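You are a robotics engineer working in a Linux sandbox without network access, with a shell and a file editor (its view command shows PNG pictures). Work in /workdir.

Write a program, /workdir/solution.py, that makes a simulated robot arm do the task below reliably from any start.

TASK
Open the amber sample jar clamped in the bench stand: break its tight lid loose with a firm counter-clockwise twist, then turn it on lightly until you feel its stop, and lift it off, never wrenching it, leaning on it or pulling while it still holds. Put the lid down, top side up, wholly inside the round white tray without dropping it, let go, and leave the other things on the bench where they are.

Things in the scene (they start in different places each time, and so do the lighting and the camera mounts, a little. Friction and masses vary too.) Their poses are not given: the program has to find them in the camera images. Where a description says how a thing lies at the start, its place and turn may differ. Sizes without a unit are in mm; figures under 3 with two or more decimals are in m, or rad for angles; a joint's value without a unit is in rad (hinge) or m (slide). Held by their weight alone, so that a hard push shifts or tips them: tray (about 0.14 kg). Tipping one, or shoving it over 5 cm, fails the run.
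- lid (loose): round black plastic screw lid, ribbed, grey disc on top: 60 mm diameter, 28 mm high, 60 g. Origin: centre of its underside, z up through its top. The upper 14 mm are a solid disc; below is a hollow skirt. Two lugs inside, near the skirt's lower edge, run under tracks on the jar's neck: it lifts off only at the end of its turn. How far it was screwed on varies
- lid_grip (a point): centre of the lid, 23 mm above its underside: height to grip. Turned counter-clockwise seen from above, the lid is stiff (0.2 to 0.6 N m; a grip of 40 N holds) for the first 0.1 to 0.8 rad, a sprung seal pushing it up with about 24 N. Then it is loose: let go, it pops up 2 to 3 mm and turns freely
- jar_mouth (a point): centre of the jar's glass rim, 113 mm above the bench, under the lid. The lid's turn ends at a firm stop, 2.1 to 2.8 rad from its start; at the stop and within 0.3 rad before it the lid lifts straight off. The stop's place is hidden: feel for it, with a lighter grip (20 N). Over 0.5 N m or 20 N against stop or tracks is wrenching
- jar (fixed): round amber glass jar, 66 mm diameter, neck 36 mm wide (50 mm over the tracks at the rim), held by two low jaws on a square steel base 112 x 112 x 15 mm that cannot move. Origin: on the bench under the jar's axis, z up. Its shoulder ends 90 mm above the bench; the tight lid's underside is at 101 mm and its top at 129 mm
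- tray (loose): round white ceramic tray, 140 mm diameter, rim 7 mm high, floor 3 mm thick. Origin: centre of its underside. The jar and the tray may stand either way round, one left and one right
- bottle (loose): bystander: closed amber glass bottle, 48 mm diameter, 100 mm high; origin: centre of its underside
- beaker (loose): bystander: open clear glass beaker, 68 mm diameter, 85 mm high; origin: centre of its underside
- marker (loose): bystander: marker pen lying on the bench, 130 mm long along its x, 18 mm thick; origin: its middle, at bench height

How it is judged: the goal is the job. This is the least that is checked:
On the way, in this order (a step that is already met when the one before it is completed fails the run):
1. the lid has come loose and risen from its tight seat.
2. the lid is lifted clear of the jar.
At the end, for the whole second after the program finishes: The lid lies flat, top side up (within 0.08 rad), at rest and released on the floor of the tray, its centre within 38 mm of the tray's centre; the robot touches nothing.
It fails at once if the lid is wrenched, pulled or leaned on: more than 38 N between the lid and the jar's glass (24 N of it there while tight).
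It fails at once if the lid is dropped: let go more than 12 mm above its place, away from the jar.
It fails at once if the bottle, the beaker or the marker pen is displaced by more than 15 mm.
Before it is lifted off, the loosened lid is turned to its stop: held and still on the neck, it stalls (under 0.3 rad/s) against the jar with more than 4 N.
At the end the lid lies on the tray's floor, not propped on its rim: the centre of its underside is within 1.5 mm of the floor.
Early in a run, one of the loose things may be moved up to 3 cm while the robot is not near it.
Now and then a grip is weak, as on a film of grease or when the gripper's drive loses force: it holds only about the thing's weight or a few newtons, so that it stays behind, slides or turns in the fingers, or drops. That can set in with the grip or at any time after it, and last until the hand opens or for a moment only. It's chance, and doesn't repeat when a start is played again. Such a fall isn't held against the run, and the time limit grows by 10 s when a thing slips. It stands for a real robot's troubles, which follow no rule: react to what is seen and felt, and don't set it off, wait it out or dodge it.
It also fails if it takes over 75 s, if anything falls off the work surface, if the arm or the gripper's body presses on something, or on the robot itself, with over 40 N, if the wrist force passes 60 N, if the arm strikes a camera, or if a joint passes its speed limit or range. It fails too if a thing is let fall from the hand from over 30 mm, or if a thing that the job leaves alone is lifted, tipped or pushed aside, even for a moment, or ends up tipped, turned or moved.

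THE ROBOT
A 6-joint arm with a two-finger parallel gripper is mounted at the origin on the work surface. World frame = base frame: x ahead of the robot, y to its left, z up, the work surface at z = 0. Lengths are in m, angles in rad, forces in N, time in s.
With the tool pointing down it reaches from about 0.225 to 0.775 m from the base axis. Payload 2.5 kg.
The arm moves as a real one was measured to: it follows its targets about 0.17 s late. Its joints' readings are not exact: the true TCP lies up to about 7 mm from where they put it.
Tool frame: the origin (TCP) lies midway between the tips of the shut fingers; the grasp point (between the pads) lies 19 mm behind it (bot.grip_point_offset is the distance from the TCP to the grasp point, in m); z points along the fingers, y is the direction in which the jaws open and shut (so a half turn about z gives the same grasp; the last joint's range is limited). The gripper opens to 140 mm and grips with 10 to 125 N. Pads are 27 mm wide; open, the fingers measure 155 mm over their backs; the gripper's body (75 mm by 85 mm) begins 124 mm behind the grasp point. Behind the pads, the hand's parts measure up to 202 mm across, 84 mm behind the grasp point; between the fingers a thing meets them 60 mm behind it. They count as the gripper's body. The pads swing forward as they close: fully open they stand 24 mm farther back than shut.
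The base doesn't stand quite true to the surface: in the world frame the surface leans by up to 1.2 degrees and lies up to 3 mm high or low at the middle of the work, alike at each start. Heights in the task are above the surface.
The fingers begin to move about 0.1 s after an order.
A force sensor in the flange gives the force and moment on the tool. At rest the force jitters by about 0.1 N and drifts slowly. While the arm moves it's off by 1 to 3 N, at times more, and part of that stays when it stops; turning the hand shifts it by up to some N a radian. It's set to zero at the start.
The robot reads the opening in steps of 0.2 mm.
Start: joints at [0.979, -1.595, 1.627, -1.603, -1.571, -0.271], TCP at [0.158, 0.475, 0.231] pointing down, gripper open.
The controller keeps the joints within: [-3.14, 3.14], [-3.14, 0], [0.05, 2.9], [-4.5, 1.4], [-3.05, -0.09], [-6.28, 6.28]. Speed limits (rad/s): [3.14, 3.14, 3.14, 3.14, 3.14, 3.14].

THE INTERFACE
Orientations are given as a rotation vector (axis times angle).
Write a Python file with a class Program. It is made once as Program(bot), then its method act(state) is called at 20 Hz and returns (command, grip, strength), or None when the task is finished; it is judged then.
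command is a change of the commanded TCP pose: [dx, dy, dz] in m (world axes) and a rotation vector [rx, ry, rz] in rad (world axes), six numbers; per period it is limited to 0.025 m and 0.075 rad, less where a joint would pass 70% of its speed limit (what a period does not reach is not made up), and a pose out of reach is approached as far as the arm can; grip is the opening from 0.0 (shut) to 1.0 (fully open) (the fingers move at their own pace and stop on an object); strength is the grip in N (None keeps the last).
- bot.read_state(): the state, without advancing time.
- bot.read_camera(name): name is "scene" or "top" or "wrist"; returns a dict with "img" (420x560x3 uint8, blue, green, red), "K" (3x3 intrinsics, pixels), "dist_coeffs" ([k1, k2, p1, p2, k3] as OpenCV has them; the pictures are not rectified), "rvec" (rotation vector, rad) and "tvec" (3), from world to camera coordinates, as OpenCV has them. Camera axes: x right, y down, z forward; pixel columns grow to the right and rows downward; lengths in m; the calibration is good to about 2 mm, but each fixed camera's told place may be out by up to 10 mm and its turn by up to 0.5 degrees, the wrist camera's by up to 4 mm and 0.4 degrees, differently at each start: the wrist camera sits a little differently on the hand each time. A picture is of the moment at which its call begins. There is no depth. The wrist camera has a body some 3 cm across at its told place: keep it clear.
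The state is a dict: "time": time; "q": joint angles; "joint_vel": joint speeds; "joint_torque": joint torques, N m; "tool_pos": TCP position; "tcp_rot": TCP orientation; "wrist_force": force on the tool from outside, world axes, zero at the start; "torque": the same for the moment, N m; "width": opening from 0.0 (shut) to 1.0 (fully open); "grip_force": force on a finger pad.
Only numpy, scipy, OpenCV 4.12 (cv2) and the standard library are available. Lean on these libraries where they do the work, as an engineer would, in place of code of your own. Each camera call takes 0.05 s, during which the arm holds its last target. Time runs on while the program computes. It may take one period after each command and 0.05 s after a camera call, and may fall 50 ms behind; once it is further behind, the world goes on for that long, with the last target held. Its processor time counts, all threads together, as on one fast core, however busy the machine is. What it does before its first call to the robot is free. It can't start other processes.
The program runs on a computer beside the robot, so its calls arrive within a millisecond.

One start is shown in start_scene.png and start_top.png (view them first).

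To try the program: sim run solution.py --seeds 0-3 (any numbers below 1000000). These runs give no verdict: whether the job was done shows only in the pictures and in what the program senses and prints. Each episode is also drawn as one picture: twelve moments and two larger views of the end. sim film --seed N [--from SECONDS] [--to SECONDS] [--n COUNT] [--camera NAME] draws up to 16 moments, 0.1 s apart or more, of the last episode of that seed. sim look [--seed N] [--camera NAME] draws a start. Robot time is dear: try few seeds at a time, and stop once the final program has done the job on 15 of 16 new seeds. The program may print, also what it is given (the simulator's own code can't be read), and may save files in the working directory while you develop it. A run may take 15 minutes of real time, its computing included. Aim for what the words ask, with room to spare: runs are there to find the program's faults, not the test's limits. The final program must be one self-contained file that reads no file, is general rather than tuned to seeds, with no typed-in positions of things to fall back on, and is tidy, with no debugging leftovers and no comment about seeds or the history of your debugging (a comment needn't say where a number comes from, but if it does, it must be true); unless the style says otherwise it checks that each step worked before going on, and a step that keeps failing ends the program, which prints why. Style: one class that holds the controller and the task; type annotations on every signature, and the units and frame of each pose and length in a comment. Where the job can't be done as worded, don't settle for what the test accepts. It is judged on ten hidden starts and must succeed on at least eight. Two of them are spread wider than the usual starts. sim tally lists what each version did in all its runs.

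View /workdir/start_scene.png

View /workdir/start_top.png

```bash
cd /workdir; ls -la; sim --help; sim run --help; sim look --help; sim film --help; nproc; python3 -V
```

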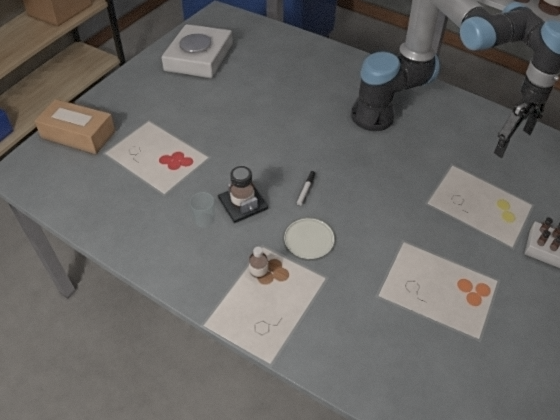

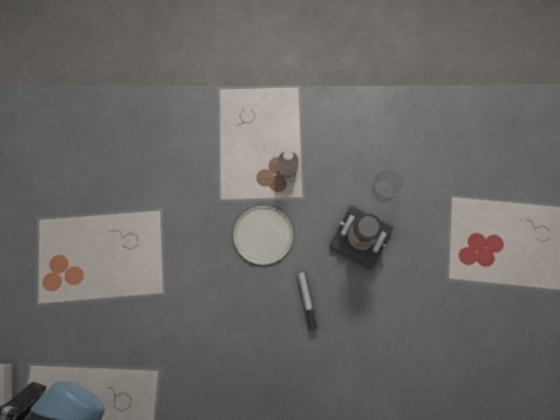

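```text
total 556
drwxr-xr-x  3 agent agent   4096 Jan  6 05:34 .
drwxr-xr-x 23 root  root    4096 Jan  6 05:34 ..
drwxr-xr-x  2 agent agent   4096 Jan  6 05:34 pics
-rw-r--r--  1 agent agent 292998 Jan  1  1970 start_scene.png
-rw-r--r--  1 agent agent 260562 Jan  1  1970 start_top.png
usage: sim [-h] {run,look,film,tally} ...

positional arguments:
  {run,look,film,tally}

options:
  -h, --help            show this help message and exit
usage: sim run [-h] [--seeds SEEDS] [--film] program

positional arguments:
  program

options:
  -h, --help     show this help message and exit
  --seeds SEEDS
  --film
usage: sim look [-h] [--seed SEED] [--camera CAMERA]

options:
  -h, --help       show this help message and exit
  --seed SEED
  --camera CAMERA
usage: sim film [-h] [--seed SEED] [--from START] [--to STOP] [--n N]
                [--camera CAMERA]

options:
  -h, --help       show this help message and exit
  --seed SEED
  --from START
  --to STOP
  --n N
  --camera CAMERA
4
Python 3.13.15
```

```bash
cd /workdir; for s in 1 2 3 4 5 6; do sim look --seed $s --camera top; done; sim look --seed 1 --camera wrist; sim look --seed 1; ls pics; python3 -c "import cv2,scipy;print(cv2.__version__,scipy.__version__)"; python3 -c "import matplotlib"
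```

```text
picture: /workdir/pics/look_1.png
picture: /workdir/pics/look_2.png
picture: /workdir/pics/look_3.png
picture: /workdir/pics/look_4.png
picture: /workdir/pics/look_5.png
picture: /workdir/pics/look_6.png
picture: /workdir/pics/look_7.png
picture: /workdir/pics/look_8.png
look_1.png
look_2.png
look_3.png
look_4.png
look_5.png
look_6.png
look_7.png
look_8.png
4.12.0 1.16.1
Traceback (most recent call last):
  File "<string>", line 1, in <module>
    import matplotlib
ModuleNotFoundError: No module named 'matplotlib'
```

```bash
cd /workdir; python3 -c "
import cv2,numpy as np
im=[cv2.imread(f'pics/look_{i}.png') for i in range(1,9)]
print([i.shape for i in im])
im.append(im[0]*0)
cv2.imwrite('m.png',np.vstack([np.hstack(im[i:i+3]) for i in (0,3,6)]))"
```

View /workdir/m.png

```text
[(420, 560, 3), (420, 560, 3), (420, 560, 3), (420, 560, 3), (420, 560, 3), (420, 560, 3), (420, 560, 3), (420, 560, 3)]
```

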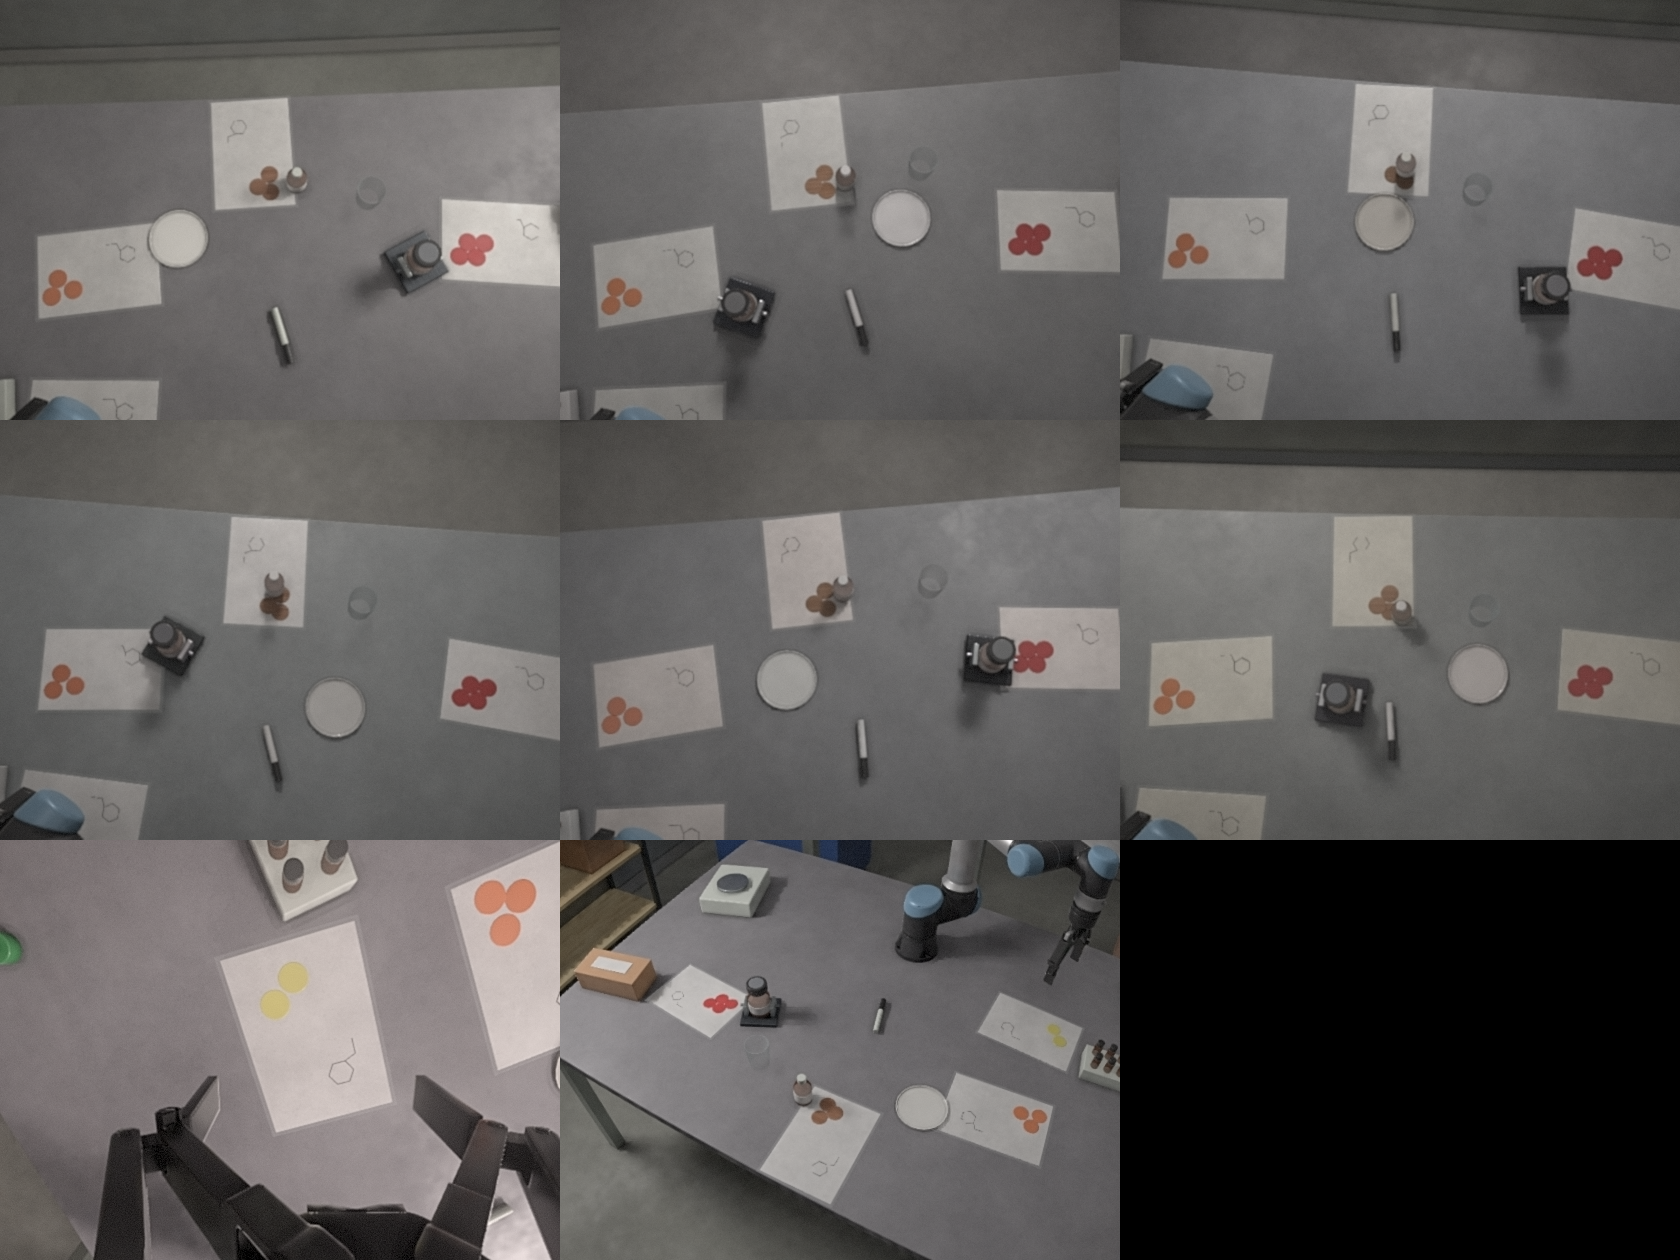

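```bash
cd /workdir; mkdir -p dev; cat > dev/probe.py <<'E'
import numpy as np, pickle, cv2, glob, time
from scipy.spatial.transform import Rotation as R
np.set_printoptions(precision=4,suppress=True)
class Program:
    def __init__(s,bot): s.bot=bot
    def act(s,st):
        d={n:s.bot.read_camera(n) for n in ('top','scene','wrist')}
        print(st, s.bot.grip_point_offset, [a for a in dir(s.bot) if a[0]!='_'])
        for n,c in d.items():
            Rm=R.from_rotvec(np.ravel(c['rvec'])).as_matrix(); p=-Rm.T@np.ravel(c['tvec'])
            print(n,np.ravel(c['K']),c['dist_coeffs'],p,Rm)
        T=R.from_rotvec(st['tcp_rot']).as_matrix()
        print('tool',T,'cam in tool',T.T@(p-st['tool_pos']),T.T@Rm.T)
        d['st']=st
        pickle.dump(d,open('/workdir/dev/start_%d.pkl'%(int(d['top']['img'].sum())%100000),'wb'))
E
sim run dev/probe.py --seeds 0-1; ls dev
```

```text
seed 0: ran (1.45 s)
  peaks (forces smoothed over 0.04 s; joint_speed as a share of its limit): {'wrist_N': 0.03, 'joint_speed': 0.0}
  printed:
    {'time': 0.0, 'q': array([ 0.9787, -1.5945,  1.6272, -1.6035, -1.5708, -0.2713]), 'joint_vel': array([ 0.0009, -0.0005, -0.0015, -0.001 , -0.001 ,  0.    ]), 'joint_torque': array([ -0.3933, -22.6772, -23.6776,  -2.6413,  -0.0321,   0.0087]), 'tool_pos': array([0.1577, 0.4745, 0.2312]), 'tcp_rot': array([ 2.5477,  1.8382, -0.    ]), 'wrist_force': array([0., 0., 0.]), 'torque': array([-0.0001, -0.0007,  0.0004]), 'grip_force': 0.0, 'width': 1.0003499999999999} 0.0188 ['MotionError', 'grip_point_offset', 'read_camera', 'read_state']
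    top [576.5961   0.     284.0668   0.     576.5961 218.8369   0.       0.
       1.    ] [0.045 0.    0.    0.    0.   ] [0.3351 0.0023 1.3416] [[-0.0252 -0.9996 -0.0104]
     [-0.977   0.0268 -0.2115]
     [ 0.2117  0.0049 -0.9773]]
    scene [535.7076   0.     282.7331   0.     535.7076 213.3106   0.       0.
       1.    ] [-0.2156  0.      0.      0.      0.    ] [1.3738 0.4566 1.2199] [[-0.5035  0.8636  0.025 ]
     [ 0.6678  0.4074 -0.6229]
     [-0.5482 -0.2969 -0.7819]]
    wrist [295.3962   0.     285.3289   0.     295.3962 208.3862   0.       0.
       1.    ] [-0.0116  0.      0.      0.      0.    ] [0.1596 0.5587 0.4554] [[ 0.9491 -0.3149  0.0007]
     [-0.3061 -0.9221  0.2367]
     [-0.0739 -0.2249 -0.9716]]
    tool [[ 0.3153  0.949  -0.    ]
     [ 0.949  -0.3153 -0.    ]
     [-0.      0.     -1.    ]] cam in tool [ 0.0805 -0.0247 -0.2242] [[ 0.0004 -0.9716 -0.2367]
     [ 1.      0.0003  0.0008]
     [-0.0007 -0.2367  0.9716]]
seed 1: ran (1.45 s)
  peaks (forces smoothed over 0.04 s; joint_speed as a share of its limit): {'wrist_N': 0.03, 'joint_speed': 0.0}
  printed:
    {'time': 0.0, 'q': array([ 0.9787, -1.5945,  1.6272, -1.6035, -1.5708, -0.2713]), 'joint_vel': array([-0.0003,  0.0004, -0.0012, -0.0003,  0.0025,  0.0016]), 'joint_torque': array([ -0.3886, -22.7056, -23.6669,  -2.638 ,  -0.0082,   0.0202]), 'tool_pos': array([0.1577, 0.4745, 0.2312]), 'tcp_rot': array([-2.5477, -1.8381, -0.    ]), 'wrist_force': array([0., 0., 0.]), 'torque': array([0.0083, 0.0055, 0.0031]), 'grip_force': 0.0, 'width': 1.0003499999999999} 0.0188 ['MotionError', 'grip_point_offset', 'read_camera', 'read_state']
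    top [576.5961   0.     284.0668   0.     576.5961 218.8369   0.       0.
       1.    ] [0.045 0.    0.    0.    0.   ] [0.3129 0.0142 1.3599] [[-0.0366 -0.9991 -0.0202]
     [-0.9751  0.0402 -0.2181]
     [ 0.2187  0.0118 -0.9757]]
    scene [535.7076   0.     282.7331   0.     535.7076 213.3106   0.       0.
       1.    ] [-0.2156  0.      0.      0.      0.    ] [1.3777 0.4367 1.1774] [[-0.4791  0.8775  0.0216]
     [ 0.6782  0.3856 -0.6256]
     [-0.5573 -0.2851 -0.7798]]
    wrist [295.3962   0.     285.3289   0.     295.3962 208.3862   0.       0.
       1.    ] [-0.0116  0.      0.      0.      0.    ] [0.1596 0.5587 0.4554] [[ 0.9491 -0.3149  0.0007]
     [-0.3061 -0.9221  0.2367]
     [-0.0739 -0.2249 -0.9716]]
    tool [[ 0.3153  0.949   0.    ]
     [ 0.949  -0.3153  0.    ]
     [ 0.      0.     -1.    ]] cam in tool [ 0.0805 -0.0247 -0.2242] [[ 0.0005 -0.9716 -0.2367]
     [ 1.      0.0003  0.0008]
     [-0.0007 -0.2367  0.9716]]
2 run
probe.py
start_37506.pkl
start_75299.pkl
```

```bash
cd /workdir; mkdir -p dev/top; for s in $(seq 0 47); do p=$(sim look --seed $s --camera top | awk '{print $2}'); mv $p dev/top/$s.png; done
cat > dev/t1.py <<'E'
import cv2,numpy as np,pickle,time
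d=pickle.load(open('dev/start_37506.pkl','rb'));c=d['top']
def plan(c,img,ctr,half,z,res):
    xs=ctr[0]+np.arange(-half[0],half[0],res); ys=ctr[1]+np.arange(-half[1],half[1],res)
    Rm=cv2.Rodrigues(np.array(c['rvec'],float))[0]
    H=np.column_stack([Rm[:,0]*res,Rm[:,1]*res,Rm@[xs[0],ys[0],z]+np.ravel(c['tvec'])])
    mx,my=cv2.initUndistortRectifyMap(np.array(c['K']),np.array(c['dist_coeffs']),np.linalg.inv(H),np.eye(3),(len(xs),len(ys)),cv2.CV_32FC1)
    return cv2.remap(img,mx,my,cv2.INTER_LINEAR,borderMode=cv2.BORDER_REPLICATE),xs,ys
def ring(g,r,res,signed,soft=0.03):
    L=cv2.GaussianBlur(np.log(g.astype(np.float32)+10),(0,0),0.8)
    gx=cv2.Sobel(L,cv2.CV_32F,1,0)/8;gy=cv2.Sobel(L,cv2.CV_32F,0,1)/8
    m=np.sqrt(gx*gx+gy*gy+soft**2);gx/=m;gy/=m
    n=int(r/res)+3;y,x=np.mgrid[-n:n+1,-n:n+1].astype(np.float32);rr=np.hypot(x,y)+1e-6
    w=np.exp(-.5*((rr-r/res)/.8)**2);w/=w.sum();x/=rr;y/=rr
    f=lambda a,k:cv2.filter2D(a,-1,k)
    if signed: return -(f(gx,w*x)+f(gy,w*y))
    return f(gx*gx-gy*gy,w*(x*x-y*y))+f(2*gx*gy,w*2*x*y)
def peaks(s):
    s=s.copy();o=[]
    for k in range(2):
        _,v,_,p=cv2.minMaxLoc(s);o.append((v,p));cv2.circle(s,p,25,-1,-1)
    return o
if __name__=='__main__':
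  tiles=[]
  for s in range(48):
    img=cv2.imread(f'dev/top/{s}.png');res=.002
    t=time.time()
    a,xs,ys=plan(c,img,(.52,0),(.32,.55),.129,res);g=cv2.cvtColor(a,6)
    pj=peaks(ring(g,.022,res,1)-ring(g,.030,res,1))
    b,_,_=plan(c,img,(.52,0),(.32,.55),.005,res)
    pt=peaks(ring(cv2.cvtColor(b,6),.066,res,0))
    print(s,'jar %.2f %.2f (%.3f %.3f)'%(pj[0][0],pj[1][0],xs[pj[0][1][0]],ys[pj[0][1][1]]),'tray %.2f %.2f (%.3f %.3f)'%(pt[0][0],pt[1][0],xs[pt[0][1][0]],ys[pt[0][1][1]]),'%.3f'%(time.time()-t))
    tiles.append(cv2.resize(np.hstack([cv2.getRectSubPix(a,(90,90),pj[0][1]),cv2.getRectSubPix(b,(90,90),pt[0][1])]),None,fx=1.6,fy=1.6))
  cv2.imwrite('m.png',np.vstack([np.hstack(tiles[i:i+6]) for i in range(0,48,6)]))
E
python3 dev/t1.py
```

View /workdir/m.png

```text
0 jar 1.47 0.73 (0.504 0.098) tray 0.76 0.45 (0.540 -0.166) 0.080
1 jar 1.66 0.92 (0.502 -0.274) tray 0.79 0.38 (0.578 0.288) 0.058
2 jar 1.31 0.67 (0.416 0.268) tray 0.84 0.40 (0.610 -0.106) 0.059
3 jar 1.33 0.96 (0.430 -0.286) tray 0.75 0.41 (0.608 0.080) 0.062
4 jar 1.48 0.81 (0.612 0.294) tray 0.79 0.42 (0.444 -0.082) 0.063
5 jar 1.58 0.74 (0.550 -0.308) tray 0.77 0.36 (0.520 0.172) 0.058
6 jar 1.24 0.65 (0.476 0.178) tray 0.76 0.40 (0.522 -0.142) 0.055
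7 jar 1.43 0.71 (0.468 -0.198) tray 0.73 0.47 (0.480 0.300) 0.057
8 jar 1.30 0.69 (0.404 0.224) tray 0.80 0.43 (0.518 -0.192) 0.057
9 jar 1.29 0.90 (0.500 -0.100) tray 0.74 0.46 (0.606 0.108) 0.058
10 jar 1.31 0.87 (0.494 0.122) tray 0.73 0.38 (0.538 -0.258) 0.064
11 jar 1.29 0.77 (0.486 0.142) tray 0.77 0.40 (0.560 -0.152) 0.059
12 jar 1.57 0.81 (0.548 -0.138) tray 0.75 0.41 (0.398 0.326) 0.062
13 jar 1.55 0.91 (0.498 -0.070) tray 0.75 0.35 (0.566 0.138) 0.060
14 jar 1.52 0.81 (0.642 -0.106) tray 0.70 0.44 (0.628 0.298) 0.054
15 jar 1.39 0.81 (0.504 0.272) tray 0.78 0.33 (0.450 -0.254) 0.059
16 jar 1.43 0.84 (0.540 -0.200) tray 0.74 0.46 (0.452 0.314) 0.055
17 jar 1.38 0.77 (0.528 0.270) tray 0.72 0.42 (0.418 -0.160) 0.055
18 jar 1.66 0.80 (0.530 -0.084) tray 0.81 0.32 (0.640 0.174) 0.051
19 jar 1.48 0.74 (0.498 -0.230) tray 0.76 0.42 (0.578 0.272) 0.057
20 jar 1.40 0.67 (0.460 -0.260) tray 0.79 0.33 (0.512 0.252) 0.057
21 jar 1.45 0.80 (0.582 0.156) tray 0.74 0.39 (0.524 -0.100) 0.062
22 jar 1.50 0.51 (0.520 -0.152) tray 0.77 0.44 (0.570 0.244) 0.057
23 jar 1.49 0.74 (0.640 0.320) tray 0.80 0.41 (0.628 -0.136) 0.053
24 jar 1.43 0.62 (0.526 -0.232) tray 0.78 0.41 (0.466 0.236) 0.053
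25 jar 1.40 0.74 (0.442 0.200) tray 0.74 0.39 (0.544 -0.320) 0.053
26 jar 1.52 0.86 (0.518 0.138) tray 0.81 0.40 (0.566 -0.132) 0.057
27 jar 1.42 0.52 (0.532 -0.060) tray 0.82 0.40 (0.638 0.098) 0.055
28 jar 1.36 0.63 (0.504 0.158) tray 0.82 0.41 (0.540 -0.200) 0.054
29 jar 1.50 0.72 (0.472 0.220) tray 0.74 0.38 (0.340 -0.212) 0.052
30 jar 1.27 0.82 (0.412 0.178) tray 0.79 0.44 (0.466 -0.166) 0.051
31 jar 1.61 0.94 (0.612 -0.174) tray 0.81 0.37 (0.416 0.144) 0.055
32 jar 1.49 0.81 (0.516 -0.096) tray 0.74 0.37 (0.612 0.258) 0.053
33 jar 1.30 0.57 (0.604 -0.138) tray 0.71 0.47 (0.500 0.224) 0.057
34 jar 1.45 0.50 (0.514 0.218) tray 0.78 0.34 (0.502 -0.192) 0.054
35 jar 1.39 0.70 (0.506 -0.330) tray 0.73 0.40 (0.458 0.108) 0.052
36 jar 1.34 0.73 (0.466 0.268) tray 0.75 0.36 (0.586 -0.270) 0.056
37 jar 1.50 0.63 (0.564 -0.234) tray 0.76 0.48 (0.462 0.164) 0.064
38 jar 1.45 0.75 (0.606 0.100) tray 0.76 0.45 (0.496 -0.336) 0.058
39 jar 1.43 0.81 (0.556 -0.168) tray 0.80 0.39 (0.590 0.102) 0.057
40 jar 1.39 0.63 (0.496 -0.136) tray 0.77 0.43 (0.488 0.152) 0.061
41 jar 1.40 0.76 (0.664 0.150) tray 0.71 0.38 (0.510 -0.142) 0.053
42 jar 1.50 0.75 (0.654 0.170) tray 0.79 0.47 (0.498 -0.186) 0.060
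43 jar 1.13 0.74 (0.494 0.170) tray 0.75 0.43 (0.494 -0.190) 0.054
44 jar 1.28 0.84 (0.430 0.084) tray 0.78 0.44 (0.472 -0.188) 0.057
45 jar 1.47 0.54 (0.602 0.114) tray 0.77 0.44 (0.552 -0.152) 0.059
46 jar 1.51 0.82 (0.614 0.244) tray 0.81 0.41 (0.684 -0.232) 0.056
47 jar 1.28 0.67 (0.568 0.180) tray 0.78 0.43 (0.656 -0.092) 0.057
```

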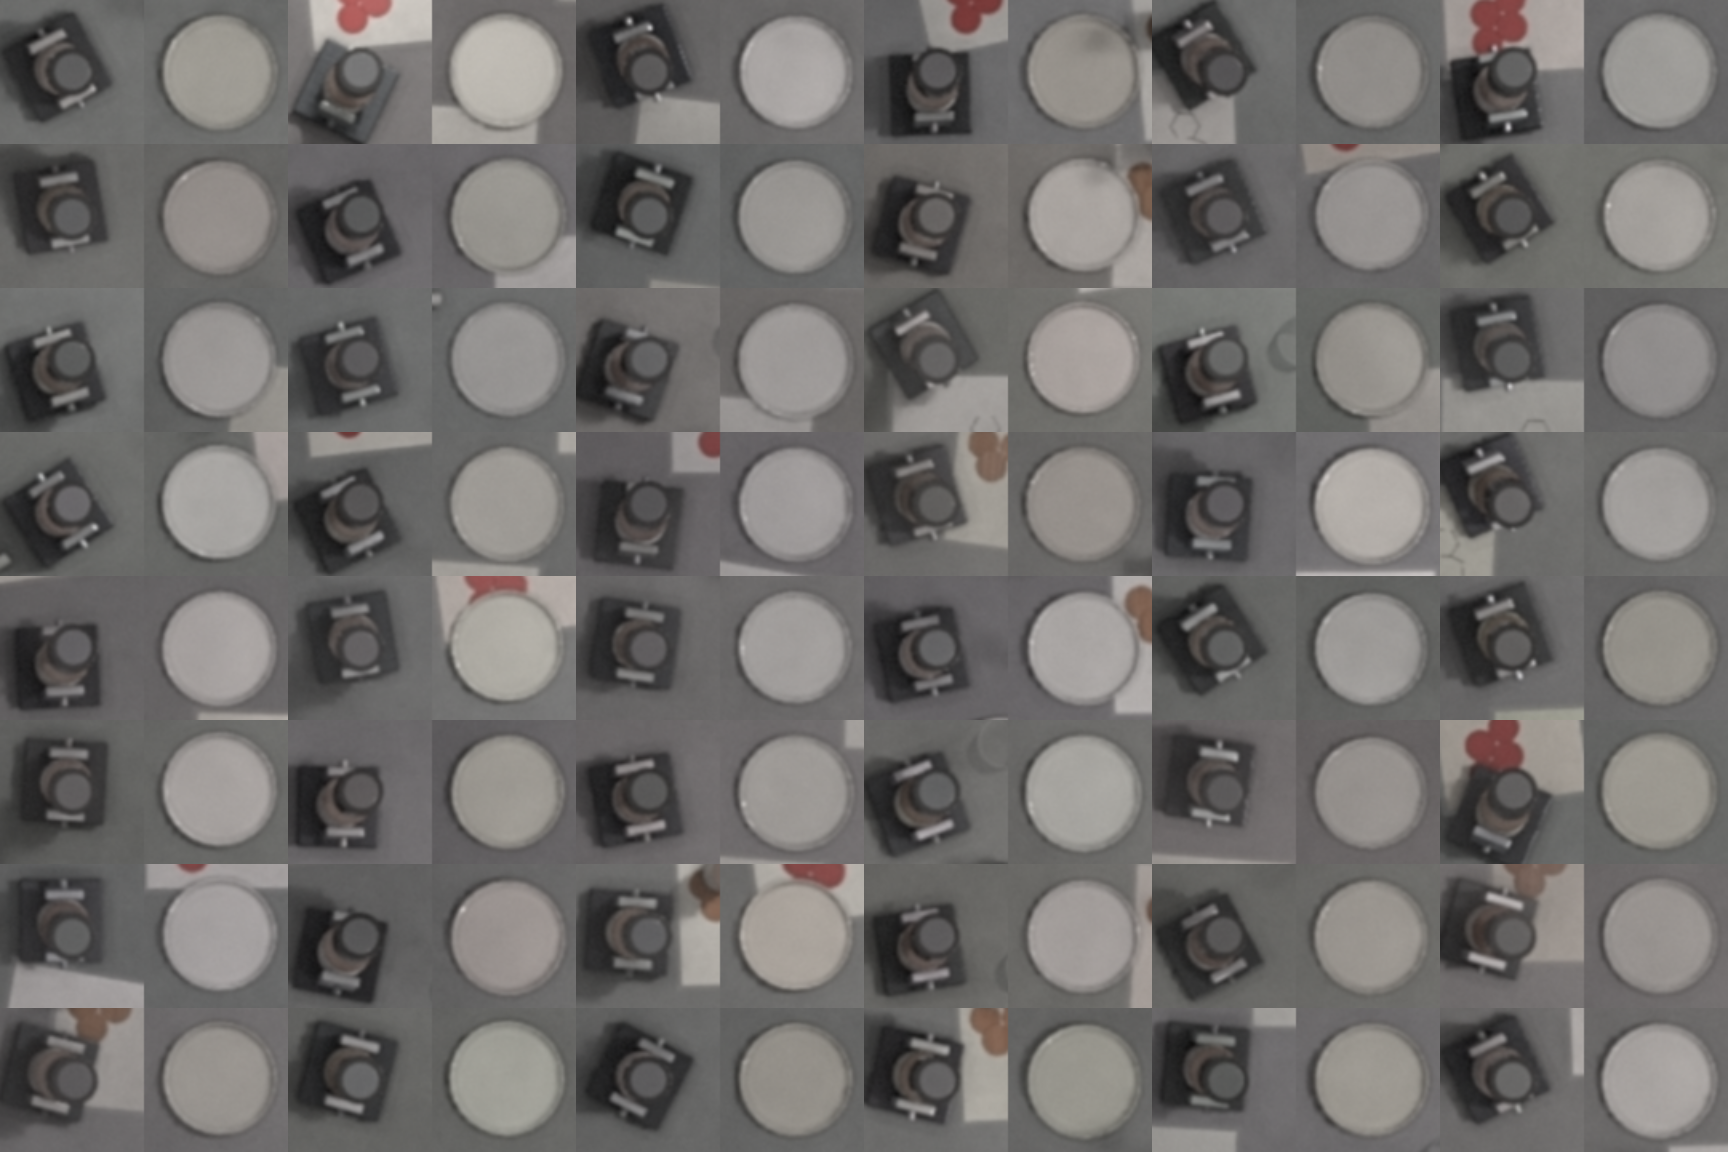

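```bash
cd /workdir; cat > dev/probe2.py <<'E'
import numpy as np, pickle, cv2
from scipy.spatial.transform import Rotation as R
np.set_printoptions(precision=4,suppress=True)
E
sed -n '/^def plan/,/^if __name/p' dev/t1.py | head -n -1 >> dev/probe2.py
cat >> dev/probe2.py <<'E'
class Program:
    def __init__(s,bot):
        s.bot=bot; s.g=s.run(); s.grip=1.; s.log=[]; s.pics=[]
    def act(s,st):
        s.st=st; s.log.append(st); return next(s.g,None)
    def move(s,p,yaw):
        d=np.array(p)-s.p; a=yaw-s.yaw
        n=int(max(np.linalg.norm(d)/.012,abs(a)/.045,8))
        u=np.diff((1-np.cos(np.linspace(0,np.pi,n+1)))/2)
        for k in u: yield np.r_[d*k,0,0,a*k],s.grip,40
        s.p=np.array(p);s.yaw=yaw
        for k in range(10): yield np.zeros(6),s.grip,40
        T=R.from_rotvec(s.st['tcp_rot']).as_matrix()
        print(round(s.st['time'],2),s.st['tool_pos']-s.p,round(np.arctan2(T[1,0],T[0,0])-yaw,4),T[:2,2],s.st['wrist_force'],s.st['torque'])
        s.pics.append((s.st,s.bot.read_camera('wrist')))
    def run(s):
        s.p=s.st['tool_pos'].copy();T=R.from_rotvec(s.st['tcp_rot']).as_matrix();s.yaw=np.arctan2(T[1,0],T[0,0])
        c=s.bot.read_camera('top');res=.002
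        a,xs,ys=plan(c,c['img'],(.52,0),(.32,.55),.129,res);g=cv2.cvtColor(a,6)
        p=peaks(ring(g,.022,res,1)-ring(g,.030,res,1))[0][1];J=np.array([xs[p[0]],ys[p[1]]])
        b,_,_=plan(c,c['img'],(.52,0),(.32,.55),.005,res)
        p=peaks(ring(cv2.cvtColor(b,6),.066,res,0))[0][1];Tr=np.array([xs[p[0]],ys[p[1]]])
        print(J,Tr)
        yield from s.move([*J,.24],0)
        for y in (0,-np.pi/2,-np.pi): yield from s.move([*J,.15],y)
        yield from s.move([*Tr,.15],0)
        s.grip=60/140
        yield from s.move([*Tr,.08],0)
        pickle.dump((J,Tr,s.pics,s.log),open('/workdir/dev/hover_%d.pkl'%(J[0]*1000),'wb'))
E
sim run dev/probe2.py --seeds 1-2; python3 -c "
import pickle,glob,cv2,numpy as np
im=[c['img'] for f in sorted(glob.glob('dev/hover*')) for s,c in pickle.load(open(f,'rb'))[2]]
cv2.imwrite('m.png',np.vstack([np.hstack(im[i:i+3]) for i in range(0,12,3)]))"
```

View /workdir/m.png

```text
seed 1: ran (15.7 s)
  peaks (forces smoothed over 0.04 s; joint_speed as a share of its limit): {'wrist_N': 2.03, 'joint_speed': 0.45}
  printed:
    [ 0.502 -0.274] [0.578 0.288]
    3.95 [-0.  0. -0.] 0.0001 [-0.  0.] [-4.5933  0.3145 -0.3084] [-0.0273  0.0363 -0.0202]
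    4.9 [-0.      0.      0.0001] 0.0 [-0.0001  0.    ] [-4.7363  0.0347  0.5971] [-0.0382  0.0073 -0.0302]
    7.15 [-0.  0. -0.] 0.0002 [-0.  0.] [-5.3497  5.6141  0.4414] [-0.0108  0.0304 -0.1182]
    9.4 [-0. -0. -0.] 0.0001 [-0.  0.] [0.1381 6.4675 0.1279] [-0.0042  0.0059 -0.1037]
    13.4 [-0. -0. -0.] -0.0001 [-0.  0.] [-4.6963 -0.2916  0.2864] [-0.0186  0.0064 -0.0322]
    14.35 [-0.     -0.      0.0001] -0.0 [-0. -0.] [-4.4988 -0.0121  0.3831] [-0.0113  0.0103 -0.0089]
seed 2: ran (13.75 s)
  peaks (forces smoothed over 0.04 s; joint_speed as a share of its limit): {'wrist_N': 2.02, 'joint_speed': 0.55}
  printed:
    [0.442 0.26 ] [ 0.618 -0.126]
    2.0 [-0.  0.  0.] 0.0001 [-0.  0.] [-1.6911 -0.6924 -0.6208] [-0.0065 -0.0192 -0.0321]
    2.95 [0.     0.     0.0001] -0.0 [-0.0001 -0.    ] [-1.5992 -1.2613  0.4546] [-0.0117 -0.0093 -0.0168]
    5.2 [ 0. -0.  0.] 0.0002 [-0. -0.] [-2.5579  1.179  -0.04  ] [-0.0096 -0.0099 -0.0107]
    7.45 [0. 0. 0.] 0.0002 [-0.  0.] [-1.4065  2.0251  0.2006] [-0.0294 -0.0204  0.0216]
    11.45 [-0.  0. -0.] -0.0001 [-0.  0.] [-1.6493 -0.9314 -0.1417] [-0.0355 -0.0165 -0.0232]
    12.4 [0.     0.     0.0001] 0.0 [-0.  0.] [-1.2955 -1.0632  0.2609] [-0.0211 -0.0159 -0.0202]
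seed 1 drawn, picture: /workdir/pics/film_4_1.png
seed 2 drawn, picture: /workdir/pics/film_4_2.png
2 run
```

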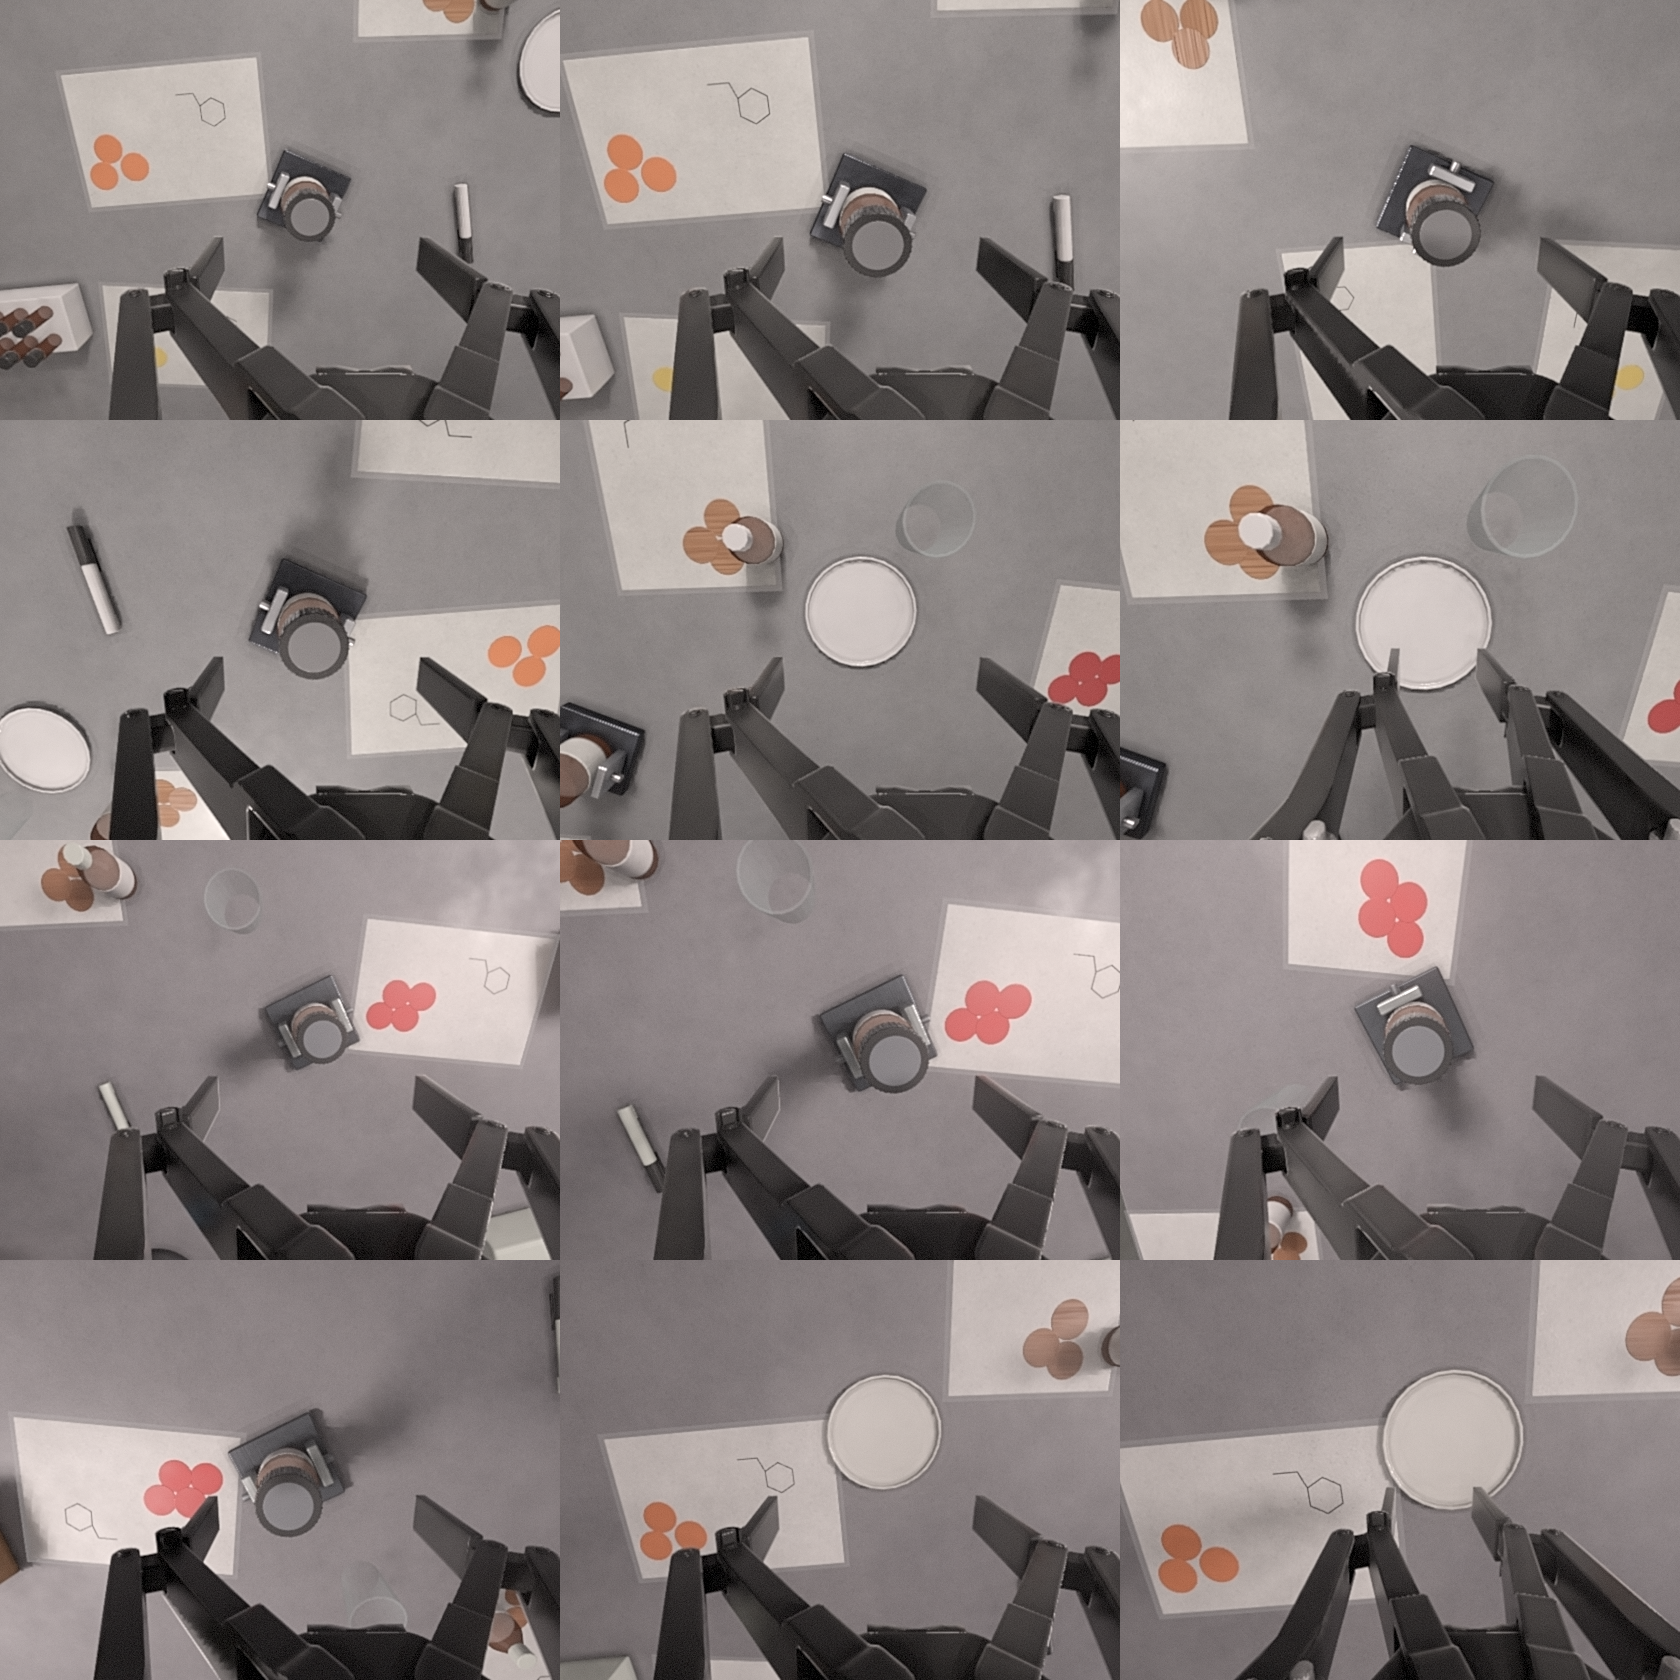

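```bash
cd /workdir; cat > dev/t2.py <<'E'
import sys;sys.path.insert(0,'dev')
from t1 import *
import glob
from scipy.ndimage import map_coordinates,gaussian_filter1d
from scipy.optimize import least_squares
from scipy.spatial.transform import Rotation as R
np.set_printoptions(precision=3,suppress=True,linewidth=170)
def fit(c,J,z):
    res=.001
    a,xs,ys=plan(c,c['img'],J,(.08,.08),z,res);g=cv2.cvtColor(a,6)
    v,p=peaks(ring(g,.021,res,1)-ring(g,.030,res,1))[0];ctr=np.array([xs[p[0]],ys[p[1]]])
    res=.00025
    a,xs,ys=plan(c,cv2.cvtColor(c['img'],6).astype(np.float32),ctr,(.035,.035),z,res)
    th=np.linspace(0,2*np.pi,90,endpoint=False);rr=np.arange(.017,.026,.0001)
    X=ctr[0]+np.outer(np.cos(th),rr);Y=ctr[1]+np.outer(np.sin(th),rr)
    P=map_coordinates(a,[(Y-ys[0])/res,(X-xs[0])/res],order=1)
    k=gaussian_filter1d(P,5,axis=1,order=1).argmin(1);i=np.arange(90)
    pts=np.c_[X[i,k],Y[i,k]]
    s=least_squares(lambda p:np.linalg.norm(pts-p[:2],axis=1)-p[2],[*ctr,.021],loss='soft_l1',f_scale=.0002)
    return v,s.x*1000,s.fun.std()*1000
for f in sorted(glob.glob('dev/hover*')):
    J,Tr,pics,log=pickle.load(open(f,'rb'))
    for st,c in pics[:4]: print(fit(c,J,.129))
    for st,c in pics[4:]:
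        b,xs,ys=plan(c,c['img'],Tr,(.13,.13),.005,.002)
        print([(r,np.round(peaks(ring(cv2.cvtColor(b,6),r,.002,0))[0][0],2),peaks(ring(cv2.cvtColor(b,6),r,.002,0))[0][1]) for r in (.062,.064,.066,.068,.07)])
    for st in log[40:200:3]:
        T=R.from_rotvec(st['tcp_rot']).as_matrix()
        print('%.2f %.2f %.3f'%(st['time'],np.arctan2(T[1,0],T[0,0]),st['tool_pos'][2]),st['wrist_force'],st['torque'])
E
python3 dev/t2.py
```

```text
(1.4792606830596924, array([430.346, 255.929,  22.636]), np.float64(0.15505009156067828))
(1.4681142568588257, array([429.012, 256.173,  22.784]), np.float64(0.11349016136604423))
(1.4413405656814575, array([431.772, 262.968,  22.783]), np.float64(0.14985020598650273))
(1.235148549079895, array([438.455, 260.206,  22.762]), np.float64(0.09185855914508351))
[(0.062, np.float64(0.51), (71, 68)), (0.064, np.float64(0.56), (68, 68)), (0.066, np.float64(0.7), (68, 68)), (0.068, np.float64(0.7), (67, 68)), (0.07, np.float64(0.8), (70, 68))]
[(0.062, np.float64(0.48), (70, 68)), (0.064, np.float64(0.49), (68, 68)), (0.066, np.float64(0.61), (68, 69)), (0.068, np.float64(0.59), (67, 68)), (0.07, np.float64(0.69), (70, 68))]
2.10 0.00 0.240 [-1.634 -0.993  0.076] [-0.016 -0.023 -0.026]
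2.25 0.00 0.231 [-2.259 -1.237  2.448] [-0.01  -0.008 -0.027]
2.40 -0.00 0.194 [-2.081 -0.556  0.349] [-0.014 -0.028 -0.026]
2.55 -0.00 0.161 [-1.917 -1.081 -1.467] [-0.007 -0.006 -0.024]
2.70 -0.00 0.152 [-1.697 -1.26   0.421] [-0.013 -0.027 -0.02 ]
2.85 -0.00 0.150 [-1.494 -0.739  0.193] [-0.008 -0.005 -0.012]
3.05 -0.00 0.150 [-1.42  -0.905  0.418] [-0.003 -0.009 -0.021]
3.20 -0.01 0.150 [-1.534 -0.998  0.428] [-0.009 -0.019 -0.013]
3.35 -0.06 0.150 [-1.058 -1.313  0.585] [-0.006 -0.021 -0.011]
3.50 -0.16 0.150 [-1.727 -1.013  0.486] [-0.017 -0.017 -0.009]
3.65 -0.31 0.150 [-2.011 -1.242 -0.001] [-0.003 -0.013 -0.024]
3.80 -0.50 0.150 [-1.995 -0.213  1.012] [-0.004 -0.029 -0.015]
3.95 -0.71 0.150 [-2.01  -0.198  0.62 ] [-0.014 -0.033 -0.023]
4.10 -0.92 0.150 [-2.389 -0.634  0.031] [-0.022 -0.019 -0.017]
4.25 -1.12 0.150 [-2.374  0.161  0.049] [-0.032 -0.02  -0.017]
4.40 -1.30 0.150 [-2.854  0.534 -0.014] [-0.018 -0.016 -0.025]
4.55 -1.44 0.150 [-2.549  0.645  0.212] [-0.021 -0.019 -0.02 ]
4.70 -1.53 0.150 [-2.742  0.325  0.612] [-0.016 -0.015 -0.01 ]
4.85 -1.56 0.150 [-2.327  0.826 -0.029] [-0.02  -0.027 -0.008]
5.00 -1.57 0.150 [-2.571  0.957  0.098] [-0.021 -0.021  0.001]
5.15 -1.57 0.150 [-2.677  0.678  0.174] [-0.017 -0.035 -0.007]
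5.35 -1.57 0.150 [-2.683  0.881  0.474] [-0.02  -0.029 -0.005]
5.50 -1.59 0.150 [-3.148  0.665  0.167] [-0.018 -0.022 -0.013]
5.65 -1.66 0.150 [-2.679  1.169 -0.16 ] [-0.014 -0.012 -0.004]
5.80 -1.78 0.150 [-2.467  0.911  0.239] [-0.016 -0.025  0.005]
5.95 -1.94 0.150 [-2.8    1.323 -0.162] [-0.026 -0.029  0.011]
6.10 -2.14 0.150 [-2.519  1.628  0.028] [-0.028 -0.014  0.   ]
6.25 -2.35 0.150 [-2.156  1.007  0.157] [-0.023 -0.02   0.011]
6.40 -2.56 0.150 [-2.432  1.523  0.146] [-0.04  -0.037  0.003]
6.55 -2.76 0.150 [-1.     1.94  -0.074] [-0.031 -0.014  0.012]
6.70 -2.92 0.150 [-0.873  2.054 -0.239] [-0.026 -0.027  0.012]
6.85 -3.04 0.150 [-0.821  1.806  0.576] [-0.032 -0.016  0.02 ]
7.00 -3.11 0.150 [-0.877  1.971  0.249] [-0.027 -0.006  0.006]
7.15 -3.14 0.150 [-1.212  2.184  0.569] [-0.017 -0.011  0.026]
7.30 -3.14 0.150 [-1.222  2.035  0.265] [-0.02  -0.011  0.03 ]
7.45 -3.14 0.150 [-1.406  2.025  0.201] [-0.029 -0.02   0.022]
7.65 -3.14 0.150 [-1.547  1.923  0.156] [-0.022 -0.002  0.018]
7.80 -3.12 0.150 [-1.516  2.329  0.139] [-0.008  0.004  0.016]
7.95 -3.08 0.150 [-1.812  2.225  0.126] [-0.01   0.003  0.014]
8.10 -3.01 0.150 [-0.946  2.017  1.055] [-0.002 -0.009  0.017]
8.25 -2.91 0.150 [-1.612  2.74   0.02 ] [-0.007 -0.003  0.018]
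8.40 -2.79 0.150 [-1.259  2.498 -0.192] [-0.009 -0.004  0.023]
8.55 -2.64 0.150 [-1.398  2.578 -0.459] [-0.011 -0.005  0.01 ]
8.70 -2.48 0.150 [-1.788  1.972 -0.228] [-0.016 -0.018  0.014]
8.85 -2.30 0.150 [-2.851  1.897  0.235] [-0.028 -0.024  0.011]
9.00 -2.10 0.150 [-3.551  1.735 -0.081] [-0.02  -0.027  0.004]
9.15 -1.90 0.150 [-1.825  0.652 -0.491] [-0.025 -0.019 -0.015]
9.30 -1.69 0.150 [-2.369  0.883 -0.169] [-0.021 -0.032 -0.001]
9.45 -1.47 0.150 [-2.516  1.062  0.082] [-0.024 -0.021 -0.002]
9.60 -1.26 0.150 [-2.333 -0.753 -0.648] [-0.031 -0.034 -0.025]
9.75 -1.05 0.150 [-2.294 -0.444 -0.04 ] [-0.032 -0.026 -0.025]
9.90 -0.86 0.150 [-2.511 -0.419  0.088] [-0.042 -0.031 -0.018]
10.05 -0.68 0.150 [-2.141 -0.406  0.889] [-0.045 -0.034 -0.024]
10.20 -0.51 0.150 [-2.672 -1.178  0.232] [-0.042 -0.037 -0.022]
(1.502465009689331, array([ 511.892, -292.199,   22.308]), np.float64(0.15952367531005188))
(1.5137089490890503, array([ 511.567, -292.045,   22.431]), np.float64(0.09526029141432821))
(1.4106143712997437, array([ 515.861, -292.101,   22.388]), np.float64(0.08921321227010556))
(1.515474557876587, array([ 515.876, -296.413,   22.367]), np.float64(0.09472744473536075))
[(0.062, np.float64(0.51), (83, 53)), (0.064, np.float64(0.52), (82, 54)), (0.066, np.float64(0.7), (82, 56)), (0.068, np.float64(0.7), (82, 56)), (0.07, np.float64(0.69), (82, 53))]
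[(0.062, np.float64(0.46), (83, 53)), (0.064, np.float64(0.49), (82, 53)), (0.066, np.float64(0.65), (82, 56)), (0.068, np.float64(0.68), (81, 55)), (0.07, np.float64(0.67), (82, 54))]
2.05 0.54 0.236 [-2.645 -0.205  0.245] [-0.042  0.009  0.001]
2.20 0.46 0.237 [-2.211  0.061 -0.944] [-0.04  -0.002  0.001]
2.35 0.38 0.238 [-3.124 -0.25   0.329] [-0.064  0.003  0.002]
2.50 0.30 0.238 [-3.092 -0.055  0.022] [-0.066  0.013 -0.005]
2.65 0.23 0.239 [-3.565 -0.125  0.7  ] [-0.076  0.007 -0.008]
2.80 0.17 0.239 [-4.172 -0.646  0.792] [-0.08   0.007 -0.016]
2.95 0.11 0.239 [-4.956 -0.689  0.068] [-0.082  0.01  -0.02 ]
3.10 0.07 0.240 [-4.602 -0.36  -0.09 ] [-0.085 -0.002 -0.012]
3.25 0.04 0.240 [-3.792  0.253 -0.716] [-0.086 -0.001 -0.022]
3.40 0.01 0.240 [-4.41  -0.496  0.398] [-0.085 -0.003 -0.032]
3.55 0.00 0.240 [-4.173  0.407 -0.33 ] [-0.077  0.012 -0.012]
3.70 0.00 0.240 [-4.649  0.094 -0.375] [-0.04   0.017 -0.006]
3.85 0.00 0.240 [-4.622  0.633 -0.343] [-0.035  0.043 -0.01 ]
4.05 0.00 0.240 [-4.948  0.537 -0.267] [-0.038  0.037 -0.004]
4.20 0.00 0.231 [-4.87  -0.395  2.361] [-0.038  0.025 -0.028]
4.35 0.00 0.194 [-4.329 -0.085  0.69 ] [-0.051  0.013 -0.021]
4.50 0.00 0.161 [-4.416  0.371 -0.88 ] [-0.037  0.015 -0.031]
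4.65 0.00 0.152 [-4.487 -0.535  0.25 ] [-0.041  0.008 -0.02 ]
4.80 0.00 0.150 [-4.4    0.468  0.359] [-0.032  0.023 -0.021]
5.00 -0.00 0.150 [-4.729 -0.211  0.391] [-0.034  0.02  -0.029]
5.15 -0.01 0.150 [-4.573  0.105  0.757] [-0.034  0.023 -0.014]
5.30 -0.06 0.150 [-4.919 -0.145  0.337] [-0.04   0.025 -0.012]
5.45 -0.16 0.150 [-5.168  0.19  -0.037] [-0.03   0.034 -0.032]
5.60 -0.31 0.150 [-5.925  1.427 -0.101] [-0.039  0.026 -0.033]
5.75 -0.50 0.150 [-5.63   2.386 -0.078] [-0.033  0.036 -0.041]
5.90 -0.71 0.150 [-6.607  2.72   0.219] [-0.036  0.036 -0.074]
6.05 -0.92 0.150 [-5.947  2.903  0.697] [-0.026  0.035 -0.084]
6.20 -1.12 0.150 [-6.681  4.664  0.619] [-0.026  0.04  -0.1  ]
6.35 -1.30 0.150 [-6.426  4.319 -0.252] [-0.017  0.043 -0.106]
6.50 -1.44 0.150 [-5.669  4.786  0.112] [-0.013  0.034 -0.111]
6.65 -1.53 0.150 [-5.728  5.531  0.351] [-0.004  0.037 -0.121]
6.80 -1.56 0.150 [-5.675  5.744 -0.228] [-0.011  0.03  -0.113]
6.95 -1.57 0.150 [-5.437  5.902  0.086] [-0.013  0.033 -0.111]
7.10 -1.57 0.150 [-5.384  5.542  0.159] [-0.011  0.036 -0.116]
7.30 -1.57 0.150 [-5.569  5.562 -0.01 ] [-0.015  0.034 -0.117]
7.45 -1.59 0.150 [-5.424  5.717  0.375] [-0.003  0.03  -0.123]
7.60 -1.66 0.150 [-5.268  6.044  0.098] [-0.017  0.031 -0.116]
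7.75 -1.78 0.150 [-5.181  5.371  0.979] [-0.008  0.038 -0.109]
7.90 -1.94 0.150 [-4.758  6.624  0.388] [ 0.001  0.036 -0.129]
8.05 -2.14 0.150 [-4.464  7.789 -0.147] [-0.004  0.022 -0.129]
8.20 -2.35 0.150 [-2.936  8.114 -0.263] [ 0.001  0.026 -0.13 ]
8.35 -2.56 0.150 [-2.749  7.288  0.211] [-0.001  0.015 -0.125]
8.50 -2.76 0.150 [-1.01   7.282  0.159] [-0.005  0.007 -0.116]
8.65 -2.92 0.150 [-0.934  7.035  0.047] [-0.007  0.002 -0.117]
8.80 -3.04 0.150 [-0.469  6.665  0.021] [ 0.007  0.008 -0.107]
8.95 -3.11 0.150 [-0.19   6.725 -0.082] [-0.005  0.004 -0.114]
9.10 -3.14 0.150 [-0.115  6.551  0.134] [-0.006  0.011 -0.111]
9.25 -3.14 0.150 [0.366 6.696 0.249] [-0.005  0.004 -0.099]
9.40 -3.14 0.150 [0.138 6.468 0.128] [-0.004  0.006 -0.104]
9.60 -3.14 0.150 [0.14  6.479 0.45 ] [-0.015  0.009 -0.112]
9.75 -3.12 0.150 [-0.247  6.207  0.682] [-0.05   0.02  -0.113]
9.90 -3.08 0.150 [-0.498  6.009 -0.016] [-0.043  0.007 -0.114]
10.05 -3.01 0.150 [0.316 6.752 0.729] [-0.046  0.015 -0.106]
10.20 -2.91 0.150 [-0.693  6.572  0.734] [-0.039  0.012 -0.107]
```

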